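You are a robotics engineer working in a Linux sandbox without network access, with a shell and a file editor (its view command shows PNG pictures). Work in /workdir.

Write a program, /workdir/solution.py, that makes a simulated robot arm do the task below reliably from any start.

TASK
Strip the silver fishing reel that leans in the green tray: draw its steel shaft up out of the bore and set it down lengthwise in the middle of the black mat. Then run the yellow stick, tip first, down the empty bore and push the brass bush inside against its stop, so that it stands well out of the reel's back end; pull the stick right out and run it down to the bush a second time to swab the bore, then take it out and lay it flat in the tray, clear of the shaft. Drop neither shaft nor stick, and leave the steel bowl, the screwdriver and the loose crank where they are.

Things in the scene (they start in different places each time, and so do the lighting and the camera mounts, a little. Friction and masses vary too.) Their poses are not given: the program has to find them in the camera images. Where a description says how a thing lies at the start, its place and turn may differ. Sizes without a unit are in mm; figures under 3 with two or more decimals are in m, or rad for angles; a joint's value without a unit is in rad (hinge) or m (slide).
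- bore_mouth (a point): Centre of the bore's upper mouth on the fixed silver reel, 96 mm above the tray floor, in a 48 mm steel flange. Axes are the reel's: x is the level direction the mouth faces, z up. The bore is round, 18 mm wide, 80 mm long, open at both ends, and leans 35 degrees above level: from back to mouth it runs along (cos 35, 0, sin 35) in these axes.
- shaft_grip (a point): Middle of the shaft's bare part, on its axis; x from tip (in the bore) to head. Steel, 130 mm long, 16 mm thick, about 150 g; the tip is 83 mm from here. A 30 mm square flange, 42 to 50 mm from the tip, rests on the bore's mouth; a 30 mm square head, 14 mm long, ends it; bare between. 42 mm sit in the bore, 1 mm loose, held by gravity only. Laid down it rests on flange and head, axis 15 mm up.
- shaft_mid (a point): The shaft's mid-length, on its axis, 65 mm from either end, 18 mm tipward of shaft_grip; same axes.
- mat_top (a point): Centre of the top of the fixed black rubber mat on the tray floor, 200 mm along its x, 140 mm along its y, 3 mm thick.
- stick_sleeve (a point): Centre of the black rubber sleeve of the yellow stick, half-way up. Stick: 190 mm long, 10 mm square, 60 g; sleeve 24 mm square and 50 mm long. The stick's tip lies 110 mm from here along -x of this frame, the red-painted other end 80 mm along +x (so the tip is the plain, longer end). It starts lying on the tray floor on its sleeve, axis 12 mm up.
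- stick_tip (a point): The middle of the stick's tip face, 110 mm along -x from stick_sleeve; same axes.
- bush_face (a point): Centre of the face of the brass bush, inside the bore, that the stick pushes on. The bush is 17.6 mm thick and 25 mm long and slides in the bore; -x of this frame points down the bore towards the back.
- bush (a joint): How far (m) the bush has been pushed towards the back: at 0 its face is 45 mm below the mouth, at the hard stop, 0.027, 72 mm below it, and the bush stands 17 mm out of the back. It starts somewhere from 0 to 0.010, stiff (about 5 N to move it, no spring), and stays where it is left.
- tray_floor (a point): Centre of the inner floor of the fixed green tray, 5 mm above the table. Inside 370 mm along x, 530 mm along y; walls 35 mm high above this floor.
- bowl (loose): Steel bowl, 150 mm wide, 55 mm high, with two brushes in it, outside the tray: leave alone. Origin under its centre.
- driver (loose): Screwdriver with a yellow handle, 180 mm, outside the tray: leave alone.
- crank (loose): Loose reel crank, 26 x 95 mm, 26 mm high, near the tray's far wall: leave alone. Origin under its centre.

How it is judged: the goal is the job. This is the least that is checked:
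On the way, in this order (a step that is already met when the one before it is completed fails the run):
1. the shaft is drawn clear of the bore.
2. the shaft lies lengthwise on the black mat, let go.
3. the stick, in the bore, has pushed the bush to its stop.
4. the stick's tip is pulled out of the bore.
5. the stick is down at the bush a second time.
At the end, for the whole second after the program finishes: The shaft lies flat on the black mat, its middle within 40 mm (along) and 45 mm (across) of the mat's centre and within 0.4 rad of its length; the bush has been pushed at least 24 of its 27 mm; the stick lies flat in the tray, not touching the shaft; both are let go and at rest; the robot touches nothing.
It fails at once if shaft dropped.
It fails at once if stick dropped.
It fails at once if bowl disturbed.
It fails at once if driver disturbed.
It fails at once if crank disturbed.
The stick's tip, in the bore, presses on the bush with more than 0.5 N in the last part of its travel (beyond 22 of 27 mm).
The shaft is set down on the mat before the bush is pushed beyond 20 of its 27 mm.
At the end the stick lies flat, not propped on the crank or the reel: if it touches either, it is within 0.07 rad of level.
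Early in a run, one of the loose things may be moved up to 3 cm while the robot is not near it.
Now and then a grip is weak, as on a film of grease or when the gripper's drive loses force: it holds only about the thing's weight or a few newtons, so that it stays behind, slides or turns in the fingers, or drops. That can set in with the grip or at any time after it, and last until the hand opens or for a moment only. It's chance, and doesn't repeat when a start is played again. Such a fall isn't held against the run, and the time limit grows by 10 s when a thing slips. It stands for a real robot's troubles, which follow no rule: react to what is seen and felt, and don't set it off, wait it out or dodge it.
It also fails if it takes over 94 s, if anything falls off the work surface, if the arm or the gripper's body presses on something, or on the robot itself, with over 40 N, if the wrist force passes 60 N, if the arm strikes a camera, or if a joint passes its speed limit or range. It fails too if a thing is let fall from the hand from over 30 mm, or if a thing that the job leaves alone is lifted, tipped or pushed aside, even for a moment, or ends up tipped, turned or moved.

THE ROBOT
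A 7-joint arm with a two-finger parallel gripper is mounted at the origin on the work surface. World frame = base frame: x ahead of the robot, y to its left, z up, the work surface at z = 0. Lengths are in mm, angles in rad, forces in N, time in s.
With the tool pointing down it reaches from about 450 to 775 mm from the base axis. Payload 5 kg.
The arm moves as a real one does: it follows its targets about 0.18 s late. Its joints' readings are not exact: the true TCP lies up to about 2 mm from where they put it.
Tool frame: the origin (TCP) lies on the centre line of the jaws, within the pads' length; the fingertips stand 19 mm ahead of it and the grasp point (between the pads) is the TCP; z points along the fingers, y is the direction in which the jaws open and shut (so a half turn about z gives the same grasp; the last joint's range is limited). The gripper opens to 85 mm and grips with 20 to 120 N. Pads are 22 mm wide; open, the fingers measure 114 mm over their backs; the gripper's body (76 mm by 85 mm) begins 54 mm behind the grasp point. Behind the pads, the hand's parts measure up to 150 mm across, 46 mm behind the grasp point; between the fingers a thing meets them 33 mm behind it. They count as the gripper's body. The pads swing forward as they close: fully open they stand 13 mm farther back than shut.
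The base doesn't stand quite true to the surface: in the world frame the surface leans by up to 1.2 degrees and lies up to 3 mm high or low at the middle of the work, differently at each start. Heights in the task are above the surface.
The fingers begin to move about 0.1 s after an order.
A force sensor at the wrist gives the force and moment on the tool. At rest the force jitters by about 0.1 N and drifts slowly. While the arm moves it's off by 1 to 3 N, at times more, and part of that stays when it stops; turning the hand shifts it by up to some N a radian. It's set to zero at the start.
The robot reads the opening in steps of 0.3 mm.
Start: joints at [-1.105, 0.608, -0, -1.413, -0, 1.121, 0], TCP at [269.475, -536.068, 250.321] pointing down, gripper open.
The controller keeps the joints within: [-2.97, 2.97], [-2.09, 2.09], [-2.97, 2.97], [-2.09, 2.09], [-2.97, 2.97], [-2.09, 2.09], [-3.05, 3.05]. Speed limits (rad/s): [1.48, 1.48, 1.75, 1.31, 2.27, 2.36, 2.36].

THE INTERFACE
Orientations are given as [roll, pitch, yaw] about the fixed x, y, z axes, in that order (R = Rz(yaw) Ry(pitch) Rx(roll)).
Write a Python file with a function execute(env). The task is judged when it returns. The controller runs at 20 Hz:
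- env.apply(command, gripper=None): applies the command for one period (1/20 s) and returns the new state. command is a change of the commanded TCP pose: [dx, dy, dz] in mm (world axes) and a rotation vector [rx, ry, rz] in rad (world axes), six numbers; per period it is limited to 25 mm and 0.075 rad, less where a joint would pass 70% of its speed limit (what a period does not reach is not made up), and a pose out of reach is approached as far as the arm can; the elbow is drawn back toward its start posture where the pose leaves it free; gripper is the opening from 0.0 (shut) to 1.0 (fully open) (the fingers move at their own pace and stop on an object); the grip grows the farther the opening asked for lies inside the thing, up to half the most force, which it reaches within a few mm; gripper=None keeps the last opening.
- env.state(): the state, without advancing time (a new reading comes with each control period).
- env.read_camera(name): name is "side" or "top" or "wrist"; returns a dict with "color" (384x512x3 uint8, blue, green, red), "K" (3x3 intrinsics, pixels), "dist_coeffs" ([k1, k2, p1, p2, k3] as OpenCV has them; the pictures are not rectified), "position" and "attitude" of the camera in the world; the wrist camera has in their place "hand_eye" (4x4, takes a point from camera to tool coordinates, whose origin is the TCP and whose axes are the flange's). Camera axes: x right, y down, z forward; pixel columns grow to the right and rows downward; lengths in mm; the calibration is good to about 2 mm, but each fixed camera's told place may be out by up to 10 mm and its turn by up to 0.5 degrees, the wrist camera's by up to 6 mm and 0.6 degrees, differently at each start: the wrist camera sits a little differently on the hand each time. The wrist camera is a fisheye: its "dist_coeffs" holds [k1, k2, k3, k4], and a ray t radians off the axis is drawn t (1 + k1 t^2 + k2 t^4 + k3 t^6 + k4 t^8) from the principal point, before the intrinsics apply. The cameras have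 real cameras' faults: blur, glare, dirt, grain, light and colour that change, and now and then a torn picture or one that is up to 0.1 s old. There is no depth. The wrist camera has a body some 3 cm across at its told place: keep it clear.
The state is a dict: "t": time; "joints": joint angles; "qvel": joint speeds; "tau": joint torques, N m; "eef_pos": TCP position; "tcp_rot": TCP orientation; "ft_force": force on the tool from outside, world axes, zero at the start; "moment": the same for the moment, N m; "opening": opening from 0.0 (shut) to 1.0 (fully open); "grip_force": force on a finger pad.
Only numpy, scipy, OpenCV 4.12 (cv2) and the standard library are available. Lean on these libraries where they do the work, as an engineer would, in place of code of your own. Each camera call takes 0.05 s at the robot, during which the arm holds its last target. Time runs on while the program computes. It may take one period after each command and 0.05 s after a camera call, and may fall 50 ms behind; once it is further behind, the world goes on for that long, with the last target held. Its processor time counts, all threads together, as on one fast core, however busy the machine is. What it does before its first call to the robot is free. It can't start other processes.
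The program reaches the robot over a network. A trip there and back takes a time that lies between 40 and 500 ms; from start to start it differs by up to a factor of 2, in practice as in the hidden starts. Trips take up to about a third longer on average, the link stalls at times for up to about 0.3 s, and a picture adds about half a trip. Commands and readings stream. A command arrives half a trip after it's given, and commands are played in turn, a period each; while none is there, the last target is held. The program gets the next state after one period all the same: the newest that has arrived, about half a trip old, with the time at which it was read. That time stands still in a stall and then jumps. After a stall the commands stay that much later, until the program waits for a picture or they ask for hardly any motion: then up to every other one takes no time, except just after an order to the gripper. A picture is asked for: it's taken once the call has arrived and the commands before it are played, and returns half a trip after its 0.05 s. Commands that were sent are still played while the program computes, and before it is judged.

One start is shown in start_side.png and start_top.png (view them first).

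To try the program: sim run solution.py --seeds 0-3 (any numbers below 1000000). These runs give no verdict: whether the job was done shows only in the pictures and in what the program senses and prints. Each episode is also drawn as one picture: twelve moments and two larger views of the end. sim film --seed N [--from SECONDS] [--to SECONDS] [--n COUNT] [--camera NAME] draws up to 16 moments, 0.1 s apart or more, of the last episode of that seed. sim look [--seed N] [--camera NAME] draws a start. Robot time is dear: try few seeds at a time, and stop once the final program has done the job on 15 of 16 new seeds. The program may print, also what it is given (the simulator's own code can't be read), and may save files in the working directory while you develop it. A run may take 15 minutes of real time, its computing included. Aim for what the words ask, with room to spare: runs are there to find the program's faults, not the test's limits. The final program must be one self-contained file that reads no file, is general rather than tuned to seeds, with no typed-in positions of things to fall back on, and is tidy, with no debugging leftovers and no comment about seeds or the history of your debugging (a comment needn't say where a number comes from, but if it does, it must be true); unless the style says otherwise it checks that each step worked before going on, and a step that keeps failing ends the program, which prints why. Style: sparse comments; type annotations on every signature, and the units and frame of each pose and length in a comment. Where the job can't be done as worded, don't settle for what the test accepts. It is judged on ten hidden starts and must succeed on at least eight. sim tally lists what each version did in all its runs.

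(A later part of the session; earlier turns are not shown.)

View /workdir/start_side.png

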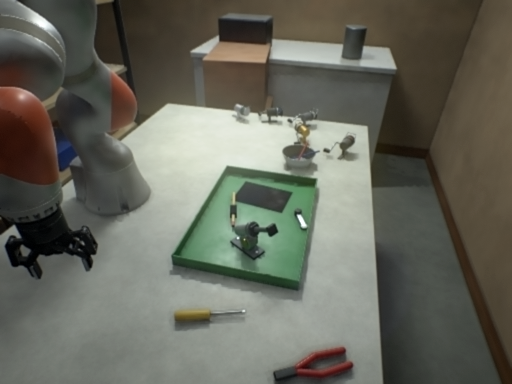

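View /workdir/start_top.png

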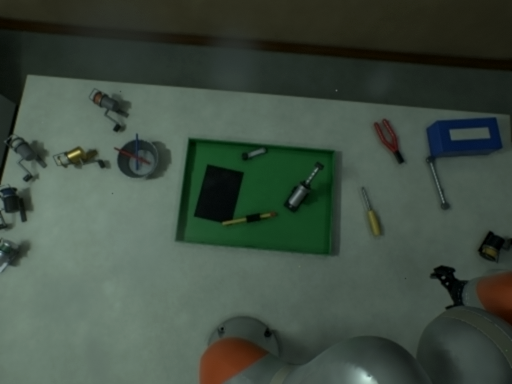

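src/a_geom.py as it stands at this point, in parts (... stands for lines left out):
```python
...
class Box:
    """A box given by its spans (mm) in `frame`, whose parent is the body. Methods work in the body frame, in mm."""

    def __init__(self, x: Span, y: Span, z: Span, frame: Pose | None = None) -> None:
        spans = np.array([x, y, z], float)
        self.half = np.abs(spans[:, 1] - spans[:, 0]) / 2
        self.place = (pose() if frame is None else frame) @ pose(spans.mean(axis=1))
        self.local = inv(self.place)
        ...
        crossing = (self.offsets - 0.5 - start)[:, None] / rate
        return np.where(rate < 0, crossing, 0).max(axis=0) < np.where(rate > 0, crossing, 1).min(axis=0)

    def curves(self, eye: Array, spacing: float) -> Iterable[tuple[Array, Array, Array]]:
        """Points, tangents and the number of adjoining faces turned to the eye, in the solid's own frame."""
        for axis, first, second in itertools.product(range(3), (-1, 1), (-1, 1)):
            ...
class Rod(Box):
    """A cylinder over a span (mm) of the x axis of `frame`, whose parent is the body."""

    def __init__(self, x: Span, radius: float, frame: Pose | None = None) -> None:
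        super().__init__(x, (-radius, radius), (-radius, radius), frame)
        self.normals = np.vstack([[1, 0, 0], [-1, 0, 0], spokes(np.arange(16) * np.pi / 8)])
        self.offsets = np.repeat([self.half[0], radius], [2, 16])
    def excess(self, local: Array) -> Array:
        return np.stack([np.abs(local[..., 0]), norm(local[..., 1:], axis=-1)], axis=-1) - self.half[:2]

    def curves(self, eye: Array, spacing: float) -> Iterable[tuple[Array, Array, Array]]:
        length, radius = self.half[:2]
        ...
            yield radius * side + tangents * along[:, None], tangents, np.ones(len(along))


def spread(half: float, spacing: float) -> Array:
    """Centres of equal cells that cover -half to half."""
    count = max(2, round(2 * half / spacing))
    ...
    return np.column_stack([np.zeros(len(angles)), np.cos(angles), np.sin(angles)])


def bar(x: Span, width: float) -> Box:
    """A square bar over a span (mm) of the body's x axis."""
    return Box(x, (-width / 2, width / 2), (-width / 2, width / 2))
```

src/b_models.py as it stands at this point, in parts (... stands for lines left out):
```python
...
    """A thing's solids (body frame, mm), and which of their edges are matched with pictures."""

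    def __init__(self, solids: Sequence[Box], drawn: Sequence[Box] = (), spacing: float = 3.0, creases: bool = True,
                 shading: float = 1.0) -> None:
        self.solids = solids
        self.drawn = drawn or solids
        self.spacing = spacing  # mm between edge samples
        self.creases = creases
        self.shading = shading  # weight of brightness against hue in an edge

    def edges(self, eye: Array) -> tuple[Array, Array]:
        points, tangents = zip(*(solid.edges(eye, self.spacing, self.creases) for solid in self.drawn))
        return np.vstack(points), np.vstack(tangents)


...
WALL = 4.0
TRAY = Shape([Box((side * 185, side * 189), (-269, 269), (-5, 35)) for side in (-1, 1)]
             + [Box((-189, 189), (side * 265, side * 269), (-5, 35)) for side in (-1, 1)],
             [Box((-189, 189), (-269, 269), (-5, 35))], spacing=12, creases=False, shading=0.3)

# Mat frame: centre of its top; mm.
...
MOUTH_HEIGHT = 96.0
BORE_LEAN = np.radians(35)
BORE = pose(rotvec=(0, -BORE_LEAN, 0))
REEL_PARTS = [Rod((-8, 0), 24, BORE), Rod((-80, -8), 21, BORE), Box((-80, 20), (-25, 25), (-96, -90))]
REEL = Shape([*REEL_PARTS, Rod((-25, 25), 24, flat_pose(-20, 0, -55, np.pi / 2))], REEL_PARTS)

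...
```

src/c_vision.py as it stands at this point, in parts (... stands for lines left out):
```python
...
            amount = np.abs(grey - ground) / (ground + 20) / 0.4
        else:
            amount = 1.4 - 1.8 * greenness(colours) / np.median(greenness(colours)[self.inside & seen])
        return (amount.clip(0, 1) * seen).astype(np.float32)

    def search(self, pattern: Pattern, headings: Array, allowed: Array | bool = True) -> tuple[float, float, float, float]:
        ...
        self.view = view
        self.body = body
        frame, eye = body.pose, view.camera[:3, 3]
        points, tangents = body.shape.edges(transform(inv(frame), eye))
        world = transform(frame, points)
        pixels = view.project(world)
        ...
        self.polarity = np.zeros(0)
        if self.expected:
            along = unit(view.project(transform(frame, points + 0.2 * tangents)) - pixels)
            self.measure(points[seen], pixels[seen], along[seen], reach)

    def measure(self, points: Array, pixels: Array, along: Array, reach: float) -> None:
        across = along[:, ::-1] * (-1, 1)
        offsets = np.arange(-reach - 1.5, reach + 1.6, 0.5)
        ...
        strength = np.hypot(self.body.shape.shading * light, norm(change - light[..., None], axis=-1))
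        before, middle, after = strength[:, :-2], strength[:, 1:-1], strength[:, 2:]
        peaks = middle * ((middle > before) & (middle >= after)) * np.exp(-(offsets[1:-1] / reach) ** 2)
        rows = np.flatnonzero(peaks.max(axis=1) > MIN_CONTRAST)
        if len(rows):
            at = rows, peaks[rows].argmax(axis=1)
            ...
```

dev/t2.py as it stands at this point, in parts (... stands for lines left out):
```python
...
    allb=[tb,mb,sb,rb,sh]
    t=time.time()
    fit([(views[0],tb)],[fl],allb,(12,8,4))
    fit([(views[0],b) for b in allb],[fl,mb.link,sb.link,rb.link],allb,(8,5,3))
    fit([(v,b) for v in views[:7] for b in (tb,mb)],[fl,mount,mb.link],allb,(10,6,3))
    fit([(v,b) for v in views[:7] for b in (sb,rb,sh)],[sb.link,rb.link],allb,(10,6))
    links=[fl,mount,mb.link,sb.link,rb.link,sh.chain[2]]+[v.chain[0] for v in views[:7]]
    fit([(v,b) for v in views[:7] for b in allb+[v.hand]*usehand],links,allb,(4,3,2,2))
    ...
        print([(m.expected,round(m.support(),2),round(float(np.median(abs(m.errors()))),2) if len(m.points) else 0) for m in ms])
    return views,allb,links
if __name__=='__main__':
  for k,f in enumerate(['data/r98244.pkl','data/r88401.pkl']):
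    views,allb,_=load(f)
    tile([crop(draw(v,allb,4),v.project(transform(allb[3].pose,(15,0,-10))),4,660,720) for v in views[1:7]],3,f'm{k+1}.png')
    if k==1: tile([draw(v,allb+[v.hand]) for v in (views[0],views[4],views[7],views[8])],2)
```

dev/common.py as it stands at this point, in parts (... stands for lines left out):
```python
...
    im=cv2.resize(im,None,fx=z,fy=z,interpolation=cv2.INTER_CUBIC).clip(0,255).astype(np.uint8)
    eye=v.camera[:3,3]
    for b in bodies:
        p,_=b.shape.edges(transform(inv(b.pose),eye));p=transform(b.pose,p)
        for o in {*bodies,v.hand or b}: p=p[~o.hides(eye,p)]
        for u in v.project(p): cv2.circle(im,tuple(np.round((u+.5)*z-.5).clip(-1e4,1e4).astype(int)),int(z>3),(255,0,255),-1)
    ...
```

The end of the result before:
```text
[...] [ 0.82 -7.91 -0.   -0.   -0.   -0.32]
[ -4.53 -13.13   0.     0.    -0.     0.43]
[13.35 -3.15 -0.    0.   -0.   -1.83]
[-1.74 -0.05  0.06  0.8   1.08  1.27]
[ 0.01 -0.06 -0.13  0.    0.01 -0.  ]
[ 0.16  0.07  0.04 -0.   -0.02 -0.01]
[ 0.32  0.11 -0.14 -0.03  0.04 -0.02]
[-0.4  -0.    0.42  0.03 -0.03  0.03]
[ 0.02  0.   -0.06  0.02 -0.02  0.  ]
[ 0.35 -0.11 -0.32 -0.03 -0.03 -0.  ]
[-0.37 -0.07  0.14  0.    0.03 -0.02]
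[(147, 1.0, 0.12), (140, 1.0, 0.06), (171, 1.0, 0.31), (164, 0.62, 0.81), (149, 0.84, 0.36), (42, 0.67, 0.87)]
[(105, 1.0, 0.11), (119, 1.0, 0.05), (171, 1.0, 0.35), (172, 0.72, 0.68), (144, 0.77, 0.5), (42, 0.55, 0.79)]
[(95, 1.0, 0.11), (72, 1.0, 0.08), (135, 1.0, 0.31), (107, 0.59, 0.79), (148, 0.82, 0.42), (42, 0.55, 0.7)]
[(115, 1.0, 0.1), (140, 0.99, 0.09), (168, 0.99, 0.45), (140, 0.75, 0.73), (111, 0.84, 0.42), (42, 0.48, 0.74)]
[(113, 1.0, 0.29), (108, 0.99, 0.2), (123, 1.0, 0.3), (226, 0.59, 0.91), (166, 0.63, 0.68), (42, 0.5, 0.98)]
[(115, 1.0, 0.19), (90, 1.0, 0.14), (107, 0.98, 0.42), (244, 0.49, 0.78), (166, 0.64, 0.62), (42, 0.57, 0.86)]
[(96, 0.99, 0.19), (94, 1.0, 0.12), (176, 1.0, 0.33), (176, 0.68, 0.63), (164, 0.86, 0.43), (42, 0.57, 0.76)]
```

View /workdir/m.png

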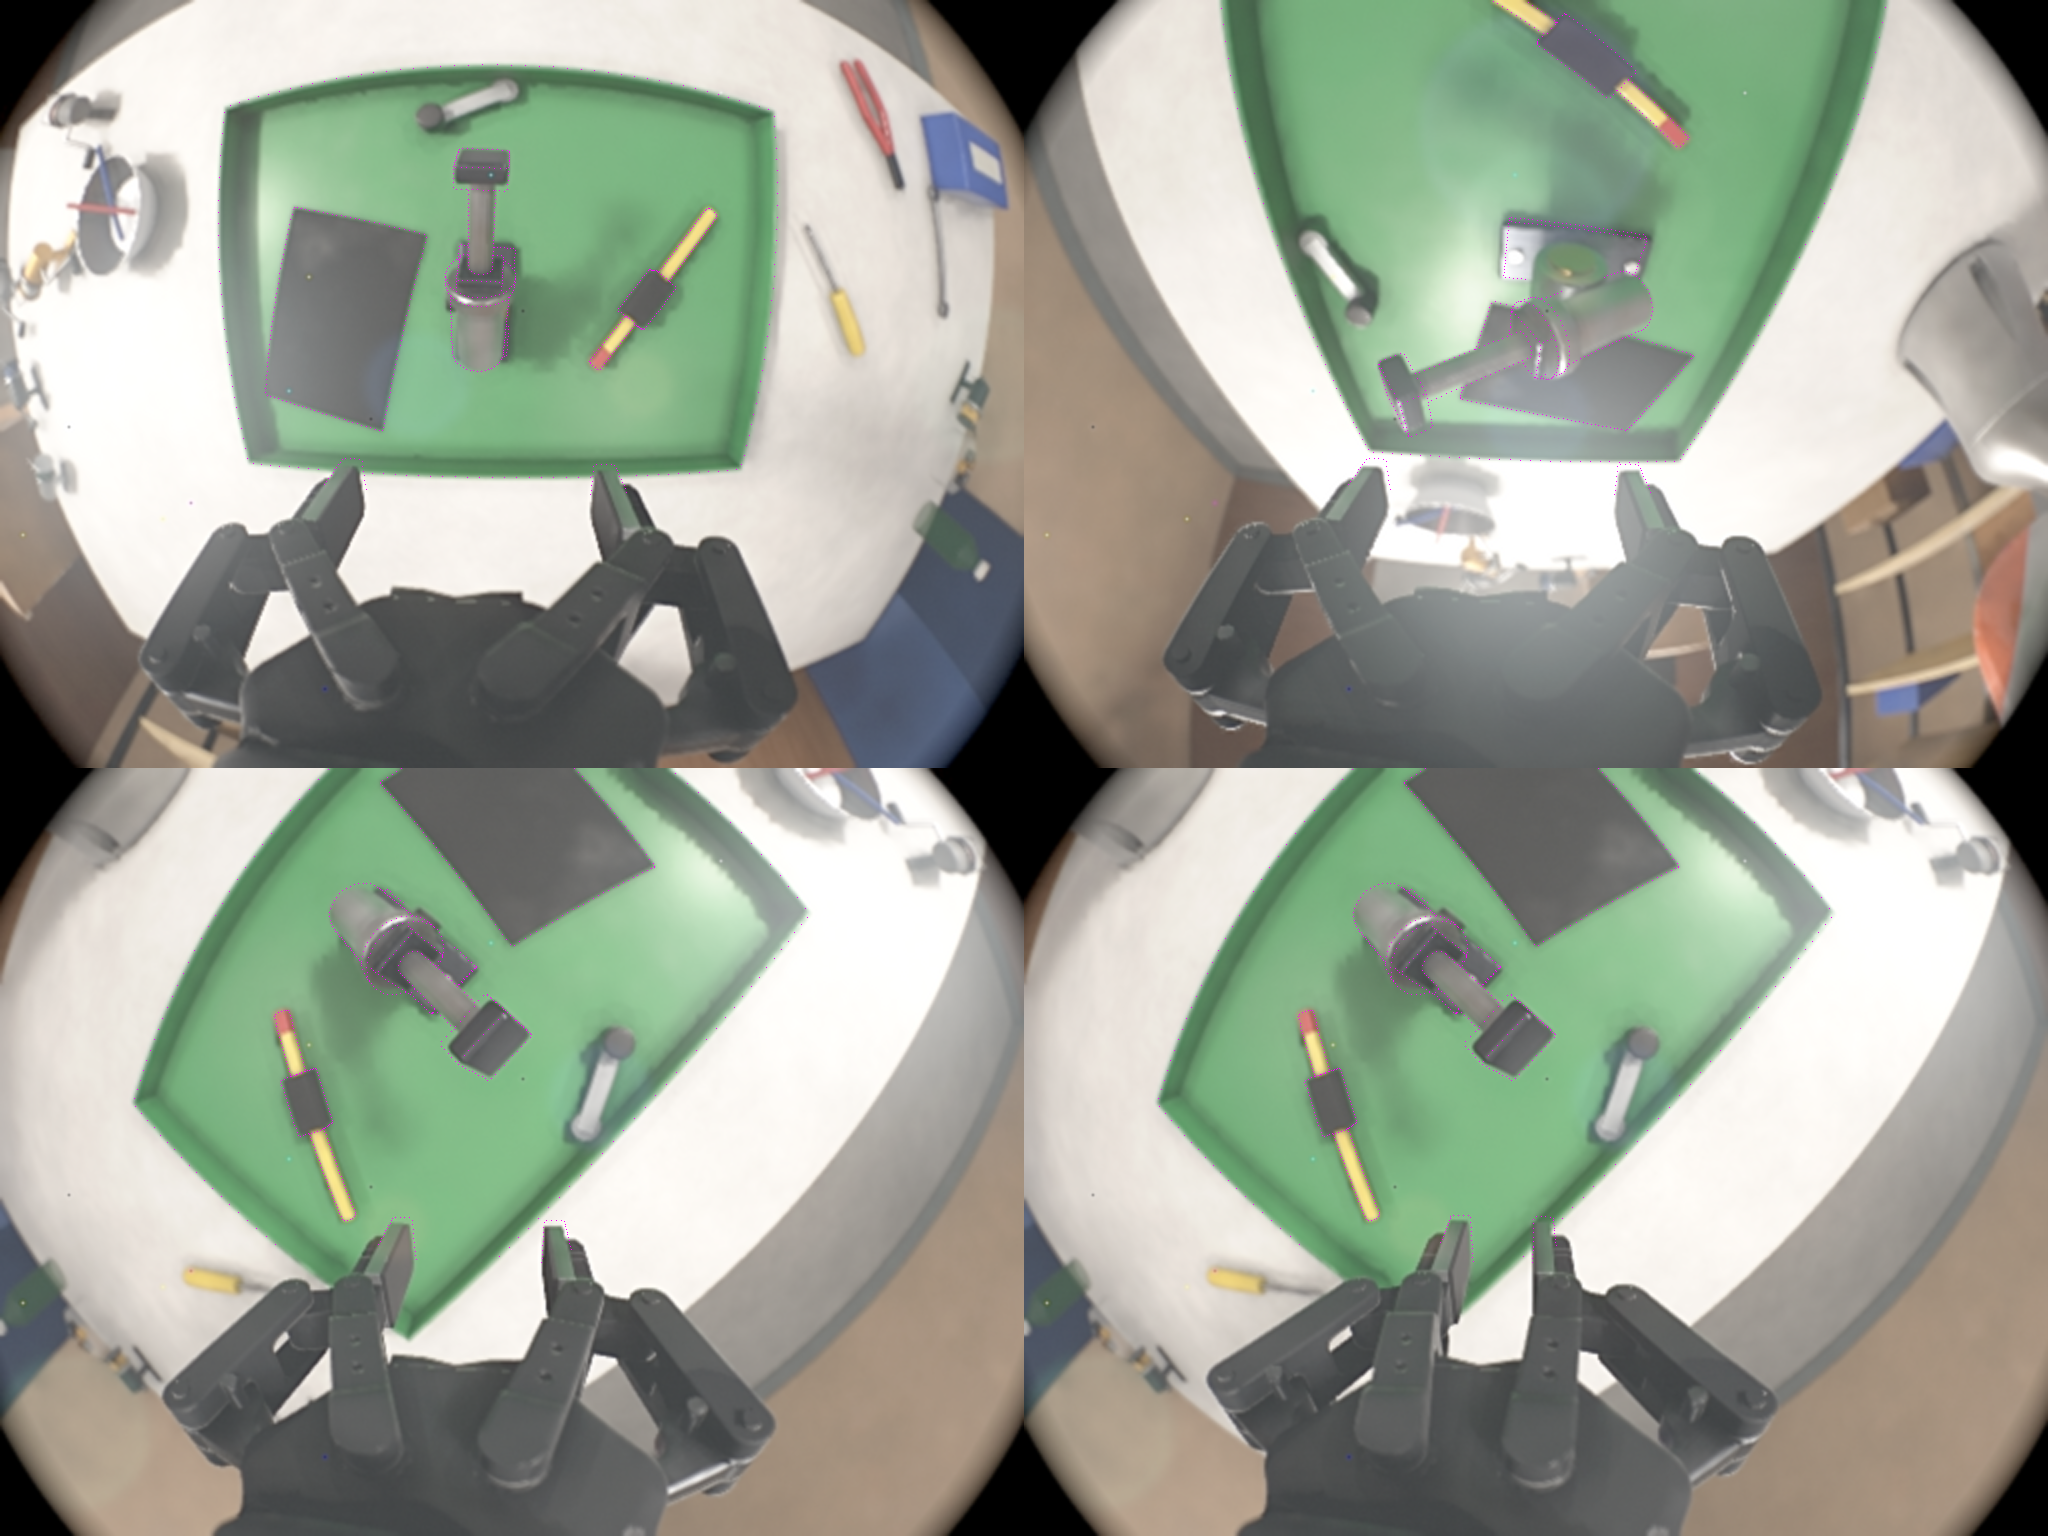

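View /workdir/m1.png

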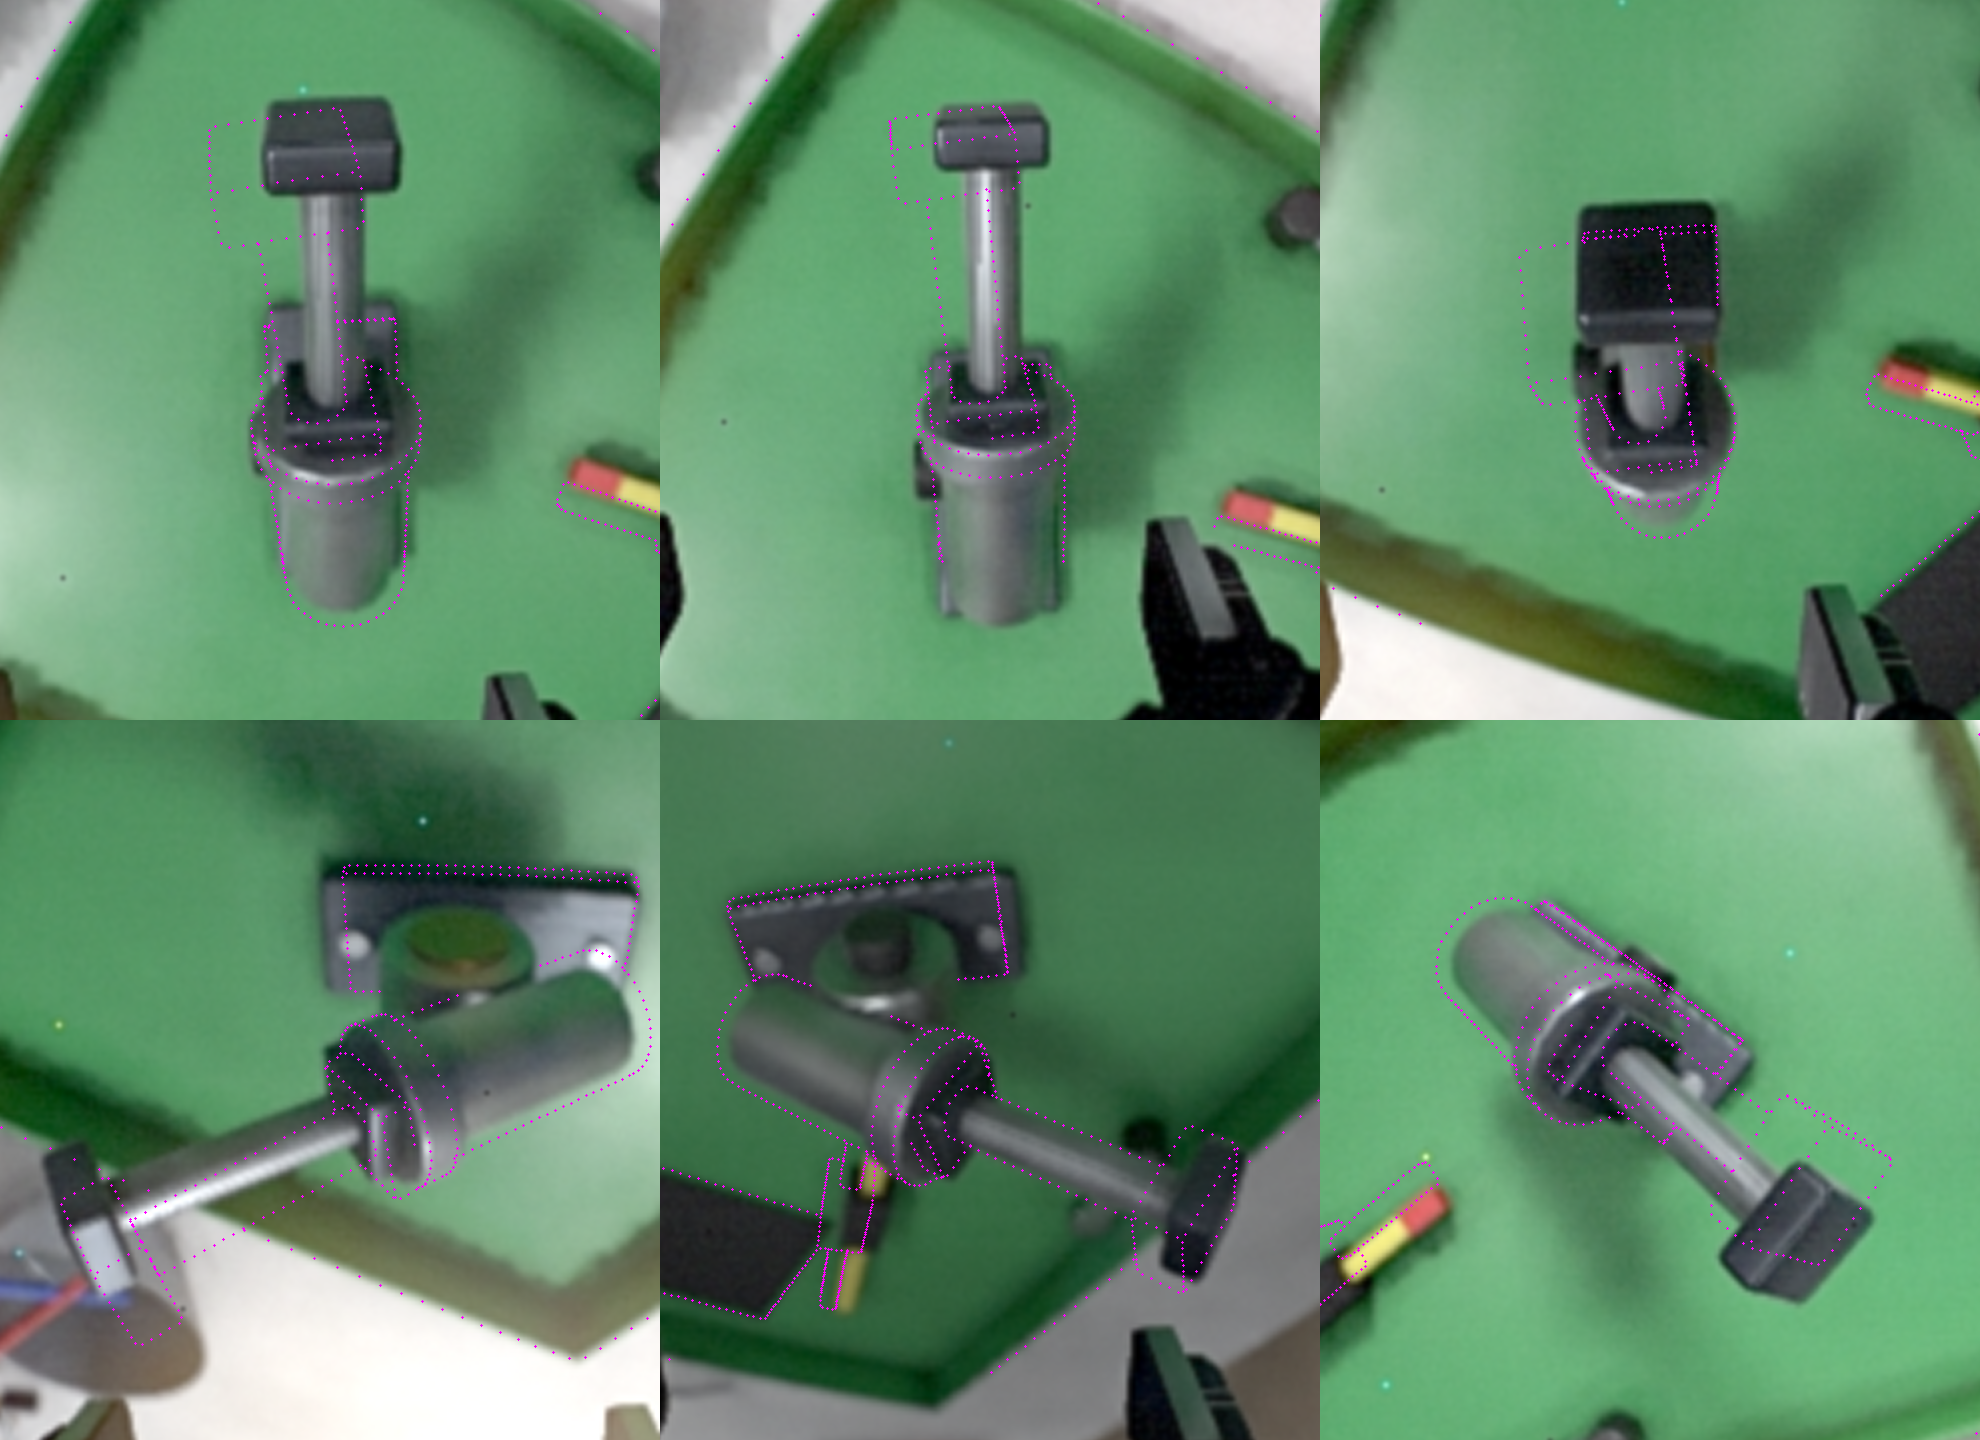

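```bash
cd /workdir; python3 - <<'E'
s=open('src/a_geom.py').read()
s=s.replace('''    def __init__(self, x: Span, y: Span, z: Span, frame: Pose | None = None) -> None:
        spans = np.array([x, y, z], float)
''','''    def __init__(self, x: Span, y: Span, z: Span, frame: Pose | None = None, bevel: float = 0.0) -> None:
        spans = np.array([x, y, z], float)
        self.bevel = bevel
''')
a=s.index('    def curves(self, eye: Array, spacing: float) -> Iterable[tuple[Array, Array, Array]]:\n        """Points');b=s.index('class Rod')
s=s[:a]+'''    def curves(self, eye: Array, spacing: float) -> Iterable[tuple[Array, Array, Array, Array]]:
        """Points, tangents, summed normals of the adjoining faces and how many of these face the eye; own frame."""
        for axis, first, second in itertools.product(range(3), (-1, 1), (-1, 1)):
            signs = np.roll([0, first, second], axis)
            along = spread(self.half[axis], spacing)
            ones = np.ones((len(along), 1))
            yield (signs * self.half + np.outer(along, np.eye(3)[axis]), ones * np.eye(3)[axis], ones * signs,
                   ones[:, 0] * np.sum(signs * eye > self.half))

    def edges(self, eye: Array, spacing: float, creases: bool) -> tuple[Array, Array, Array]:
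        """Points, tangents and outward directions of the outline seen from the eye; a crease has no direction."""
        points, tangents, normals, faces = map(np.concatenate, zip(*self.curves(transform(self.local, eye), spacing)))
        outward = unit(np.cross(tangents, transform(self.local, eye) - points))
        outward *= (np.sign(np.sum(outward * normals, axis=1)) * (faces == 1))[:, None]
        points += self.bevel * (np.where(faces[:, None] == 1, outward, unit(normals)) - normals)
        seen, axes = (faces >= 1 if creases else faces == 1), self.place[:3, :3].T
        return transform(self.place, points[seen]), tangents[seen] @ axes, outward[seen] @ axes


'''+s[b:]
s=s.replace('''radius: float, frame: Pose | None = None) -> None:
        super().__init__(x, (-radius, radius), (-radius, radius), frame)''','''radius: float, frame: Pose | None = None, bevel: float = 0.0) -> None:
        super().__init__(x, (-radius, radius), (-radius, radius), frame, bevel)''')
a=s.index('    def curves(self, eye: Array, spacing: float) -> Iterable[tuple[Array, Array, Array]]:');b=s.index('def spread')
s=s[:a]+'''    def curves(self, eye: Array, spacing: float) -> Iterable[tuple[Array, Array, Array, Array]]:
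        length, radius = self.half[:2]
        angles = spread(np.pi, spacing / radius)
        rim = spokes(angles)
        for end in (-1, 1):
            faces = (rim @ eye > radius).astype(int) + (end * eye[0] > length)
            yield radius * rim + (end * length, 0, 0), spokes(angles + np.pi / 2), rim + (end, 0, 0), faces
        along = spread(length, spacing)
        ones = np.ones((len(along), 1))
        grazing = np.arccos(radius / max(norm(eye[1:]), radius))
        for side in spokes(np.arctan2(eye[2], eye[1]) + np.array([-grazing, grazing])):
            yield radius * side + np.outer(along, (1, 0, 0)), ones * (1, 0, 0), ones * side, ones[:, 0]


'''+s[b:]
s=s.replace('def bar(x: Span, width: float) -> Box:','def bar(x: Span, width: float, bevel: float = 0.0) -> Box:').replace('(-width / 2, width / 2), (-width / 2, width / 2))','(-width / 2, width / 2), (-width / 2, width / 2), bevel=bevel)')
open('src/a_geom.py','w').write(s)
s=open('src/b_models.py').read()
s=s.replace('''-> tuple[Array, Array]:
        points, tangents = zip(*(solid.edges(eye, self.spacing, self.creases) for solid in self.drawn))
        return np.vstack(points), np.vstack(tangents)''','''-> list[Array]:
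        return [np.vstack(part) for part in zip(*(solid.edges(eye, self.spacing, self.creases) for solid in self.drawn))]''')
s=s.replace('''shading: float = 1.0) -> None:''','''shading: float = 1.0, green: bool = False) -> None:''').replace('''in an edge
''','''in an edge
        self.green = green
''').replace('shading=0.3)','shading=0.3, green=True)')
s=s.replace('Rod((-80, -8), 21, BORE), Box((-80, 20), (-25, 25), (-96, -90))','Rod((-80, -8), 18, BORE), Box((-80, 28), (-25, 25), (-96, -88))')
open('src/b_models.py','w').write(s)
s=open('src/c_vision.py').read()
s=s.replace('points, tangents = body.shape','points, tangents, outward = body.shape')
s=s.replace('''            self.measure(points[seen], pixels[seen], along[seen], reach)''','''            outward = view.project(transform(frame, points + outward)) - pixels
            self.measure(points[seen], pixels[seen], along[seen], outward[seen], reach)''')
s=s.replace('along: Array, reach: float) -> None:','along: Array, outward: Array, reach: float) -> None:')
s=s.replace('''        rows = np.flatnonzero''','''        green = greenness(profile)
        greener = np.sign(np.sum(across * outward, axis=1, keepdims=True)) * (-1 if self.body.shape.green else 1)
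        peaks *= (1 + 12 * greener * (green[:, 6:] - green[:, :-6])).clip(0, 2.5)  # the tray's side of an outline is greener
        rows = np.flatnonzero''')
s=s.replace('''        return (amount.clip(0, 1) * seen).astype(np.float32)''','''        rim = transform(inv(self.floor), points)
        rim += (transform(inv(self.floor), eye) - rim) * (WALL_HEIGHT - height) / (eye[2] - FLOOR_HEIGHT - height)
        if colour == "not green":
            return np.where(seen & np.all(np.abs(rim[..., :2]) < TRAY_HALF, axis=-1), amount.clip(0, 1), 0.15).astype(np.float32)
        return (amount.clip(0, 1) * seen).astype(np.float32)''')
open('src/c_vision.py','w').write(s)
s=open('dev/t2.py').read()
s=s.replace('''    fit([(views[0],b) for b in allb]''','''    P=Plan(views[0],fl.value)
    for b,pat,z,kn,h in ((mb,MAT_PATTERN,3,[],90),(sb,STICK_PATTERN,12,[],180),(rb,REEL_PATTERN,96,[mb,sb],90)):
        r=Plan(views[0],fl.value,kn).search(pat,np.radians(np.arange(-h,h,3)));b.link.value=b.link.nominal=flat_pose(r[1],r[2],z,r[3]);print(r[0])
    fit([(views[0],b) for b in allb]''').replace('(8,5,3)','(5,3)').replace('allb,(10,6))','allb,(5,3))')
open('dev/t2.py','w').write(s)
E
sed -i 's/p,_=b.shape.edges/p,_,_=b.shape.edges/' dev/common.py dev/t1.py
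cat > dev/t3.py <<'E'
__name__='x';exec(open('dev/t2.py').read())
D=dict(fl=8,fr=24,fb=1,bl=80,br=18,bb=1,p0=80,p1=28,pw=25,ph=8,pb=1,hb=2,sfb=1.5,sb=.5,slb=1,wall=4,pt=7.5,tip=6,pw2=11,gap=42.5)
def shapes(D):
    g=type('g',(),D)
    parts=[Rod((-g.fl,0),g.fr,BORE,g.fb),Rod((-g.bl,-g.fl),g.br,BORE,g.bb),Box((-g.p0,g.p1),(-g.pw,g.pw),(-96,-96+g.ph),None,g.pb)]
    REEL.solids=[*parts,Rod((-25,28),25,flat_pose(-22,0,-62,np.pi/2))];REEL.drawn=parts
    SHAFT.solids=SHAFT.drawn=[Rod((-83, -41), 8), bar((-41, -33), 30,g.sfb), Rod((-33, 33), 8), bar((33, 47), 30,g.hb)]
    STICK.solids=STICK.drawn=[bar((-110, -25), 10,g.sb), bar((-25, 25), 24,g.slb), bar((25, 80), 10,g.sb)]
    TRAY.drawn=[Box((-185-g.wall,185+g.wall),(-265-g.wall,265+g.wall),(-5,35))]
    h=hand_shape(85);h.drawn=[Box((-g.pw2,g.pw2),(s*g.gap,s*(g.gap+g.pt)),(g.tip-38,g.tip)) for s in (-1,1)];h.solids=h.drawn+h.solids[2:]
    for views,_,_ in S:
        for v in views[:7]: v.hand.shape=h
S=[];shapes(D)
S=[load(f) for f in ['data/r98244.pkl','data/r88401.pkl']]
which=lambda k:4 if k in('hb','sfb') else 2 if k in('sb','slb') else 0 if k=='wall' else 5 if k in('pt','tip','pw2','gap') else 3
def score(i):
    return sum(np.mean(np.exp(-(Match(v,(allb+[v.hand])[i],allb,2).errors()/.7)**2)) for views,allb,_ in S for v in views[:7])
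for st in (1.5,1,.5,.5,.25):
    for k in D:
        if k in('fr','bl','pw2'):continue
        sc=[]
        for d in (-2,-1,0,1,2): shapes({**D,k:max(0,D[k]+d*st)});sc.append(score(which(k)))
        D[k]=max(0,D[k]+(int(np.argmax(sc))-2)*st)
    shapes(D);print(D)
    for views,allb,links in S: fit([(v,b) for v in views[:7] for b in allb],links,allb,(3,2))
for k,(views,allb,links) in enumerate(S):
    for l in links[:6]: print(dev(l))
    for v in views[:7]:
        ms=[Match(v,b,allb,2) for b in allb+[v.hand]]
        print([(m.expected,round(m.support(),2),round(float(np.median(abs(m.errors()))),2) if len(m.points) else 0) for m in ms])
    tile([crop(draw(v,allb,4),v.project(transform(allb[3].pose,(15,0,-10))),4,660,720) for v in views[1:7]],3,f'm{k+1}.png')
tile([crop(draw(S[k][0][i],[S[k][0][i].hand],5),(240,265),5,1000,450) for i in (6,7,8) for k in (0,1)],2)
E
python3 dev/t3.py | tail -32
```

View /workdir/m1.png

View /workdir/m.png

```text
[(96, 0.99, 0.1), (94, 1.0, 0.09), (176, 0.99, 0.24), (174, 0.87, 0.38), (151, 0.88, 0.33), (42, 0.31, 1.18)]
{'fl': 9.5, 'fr': 24, 'fb': 4.0, 'bl': 80, 'br': 18.0, 'bb': 1.0, 'p0': 83.0, 'p1': 26.5, 'pw': 25.0, 'ph': 9.5, 'pb': 2.5, 'hb': 3.5, 'sfb': 4.5, 'sb': 0.5, 'slb': 2.5, 'wall': 4.0, 'pt': 7.5, 'tip': 3.0, 'pw2': 11, 'gap': 42.5}
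{'fl': 11.5, 'fr': 24, 'fb': 6.0, 'bl': 80, 'br': 18.0, 'bb': 1.0, 'p0': 85.0, 'p1': 26.5, 'pw': 25.0, 'ph': 8.5, 'pb': 2.5, 'hb': 4.5, 'sfb': 6.5, 'sb': 1.5, 'slb': 2.5, 'wall': 4.0, 'pt': 7.5, 'tip': 2.0, 'pw2': 11, 'gap': 42.5}
{'fl': 12.5, 'fr': 24, 'fb': 7.0, 'bl': 80, 'br': 18.0, 'bb': 1.0, 'p0': 85.0, 'p1': 26.5, 'pw': 25.0, 'ph': 8.5, 'pb': 3.0, 'hb': 5.0, 'sfb': 7.5, 'sb': 1.5, 'slb': 3.0, 'wall': 4.0, 'pt': 7.0, 'tip': 2.5, 'pw2': 11, 'gap': 42.5}
{'fl': 13.5, 'fr': 24, 'fb': 7.5, 'bl': 80, 'br': 18.0, 'bb': 1.0, 'p0': 85.5, 'p1': 26.5, 'pw': 25.0, 'ph': 9.0, 'pb': 3.0, 'hb': 5.0, 'sfb': 8.5, 'sb': 1.5, 'slb': 3.0, 'wall': 4.0, 'pt': 7.0, 'tip': 2.5, 'pw2': 11, 'gap': 42.5}
{'fl': 13.25, 'fr': 24, 'fb': 7.5, 'bl': 80, 'br': 18.0, 'bb': 0.75, 'p0': 85.5, 'p1': 26.5, 'pw': 25.0, 'ph': 9.5, 'pb': 3.0, 'hb': 5.0, 'sfb': 9.0, 'sb': 1.5, 'slb': 2.75, 'wall': 3.75, 'pt': 7.0, 'tip': 2.75, 'pw2': 11, 'gap': 42.5}
[  5.8  -11.96  -1.59   0.08   0.94  -0.08]
[ 1.82 -2.71 -0.03  0.07  0.31 -0.45]
[ 1.66 -3.32 -0.    0.   -0.   -0.09]
[-0.06  0.8   0.    0.   -0.    0.93]
[-1.01  2.27  0.   -0.    0.   -3.38]
[ 0.17 -0.23 -1.44 -0.25  2.96 -0.11]
[(152, 1.0, 0.18), (140, 1.0, 0.29), (163, 1.0, 0.14), (130, 0.74, 0.25), (117, 0.67, 0.44), (34, 0.59, 0.54)]
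[(101, 0.92, 0.18), (64, 1.0, 0.33), (152, 0.98, 0.29), (111, 0.77, 0.37), (79, 0.86, 0.29), (34, 0.94, 0.38)]
[(89, 1.0, 0.17), (38, 0.95, 0.22), (147, 1.0, 0.18), (71, 0.8, 0.39), (81, 0.86, 0.3), (34, 0.91, 0.5)]
[(110, 0.94, 0.24), (72, 0.97, 0.48), (133, 0.68, 0.29), (55, 0.93, 0.24), (88, 0.88, 0.27), (34, 0.82, 0.47)]
[(87, 1.0, 0.18), (68, 1.0, 0.22), (75, 0.99, 0.36), (123, 0.65, 0.26), (100, 0.79, 0.4), (34, 0.65, 0.41)]
[(119, 0.96, 0.32), (140, 0.98, 0.37), (127, 0.98, 0.24), (120, 0.79, 0.15), (72, 0.93, 0.42), (34, 0.5, 0.51)]
[(112, 0.99, 0.13), (137, 0.99, 0.38), (152, 0.97, 0.28), (97, 0.73, 0.24), (85, 0.93, 0.41), (34, 0.85, 0.43)]
[-7.27  2.23 -1.8   0.65  0.12 -0.04]
[-3.1  -4.49 -3.09 -0.09  0.07 -0.92]
[-1.21 -0.8   0.    0.   -0.   -0.28]
[ 0.39  0.47  0.   -0.   -0.    0.39]
[-1.59  0.2   0.   -0.    0.   -1.91]
[ 0.52 -0.18 -0.91  0.2   2.69 -0.38]
[(147, 1.0, 0.15), (140, 1.0, 0.07), (146, 1.0, 0.14), (115, 0.81, 0.38), (85, 0.96, 0.24), (38, 0.61, 0.27)]
[(103, 1.0, 0.08), (119, 1.0, 0.08), (154, 1.0, 0.1), (111, 0.93, 0.3), (71, 0.99, 0.2), (38, 0.61, 0.26)]
[(93, 1.0, 0.1), (72, 1.0, 0.05), (112, 1.0, 0.12), (50, 0.9, 0.22), (82, 0.99, 0.19), (38, 0.97, 0.33)]
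[(114, 1.0, 0.22), (140, 0.99, 0.14), (117, 1.0, 0.17), (84, 0.9, 0.32), (81, 0.95, 0.18), (38, 0.82, 0.3)]
[(112, 1.0, 0.13), (110, 0.99, 0.16), (104, 1.0, 0.23), (125, 0.82, 0.38), (74, 0.72, 0.24), (38, 0.42, 0.19)]
[(114, 1.0, 0.28), (90, 1.0, 0.2), (82, 0.99, 0.13), (122, 0.81, 0.18), (70, 0.93, 0.31), (38, 0.34, 0.09)]
[(96, 0.99, 0.12), (94, 1.0, 0.1), (152, 1.0, 0.14), (110, 0.89, 0.19), (79, 0.97, 0.24), (38, 0.61, 0.19)]
```

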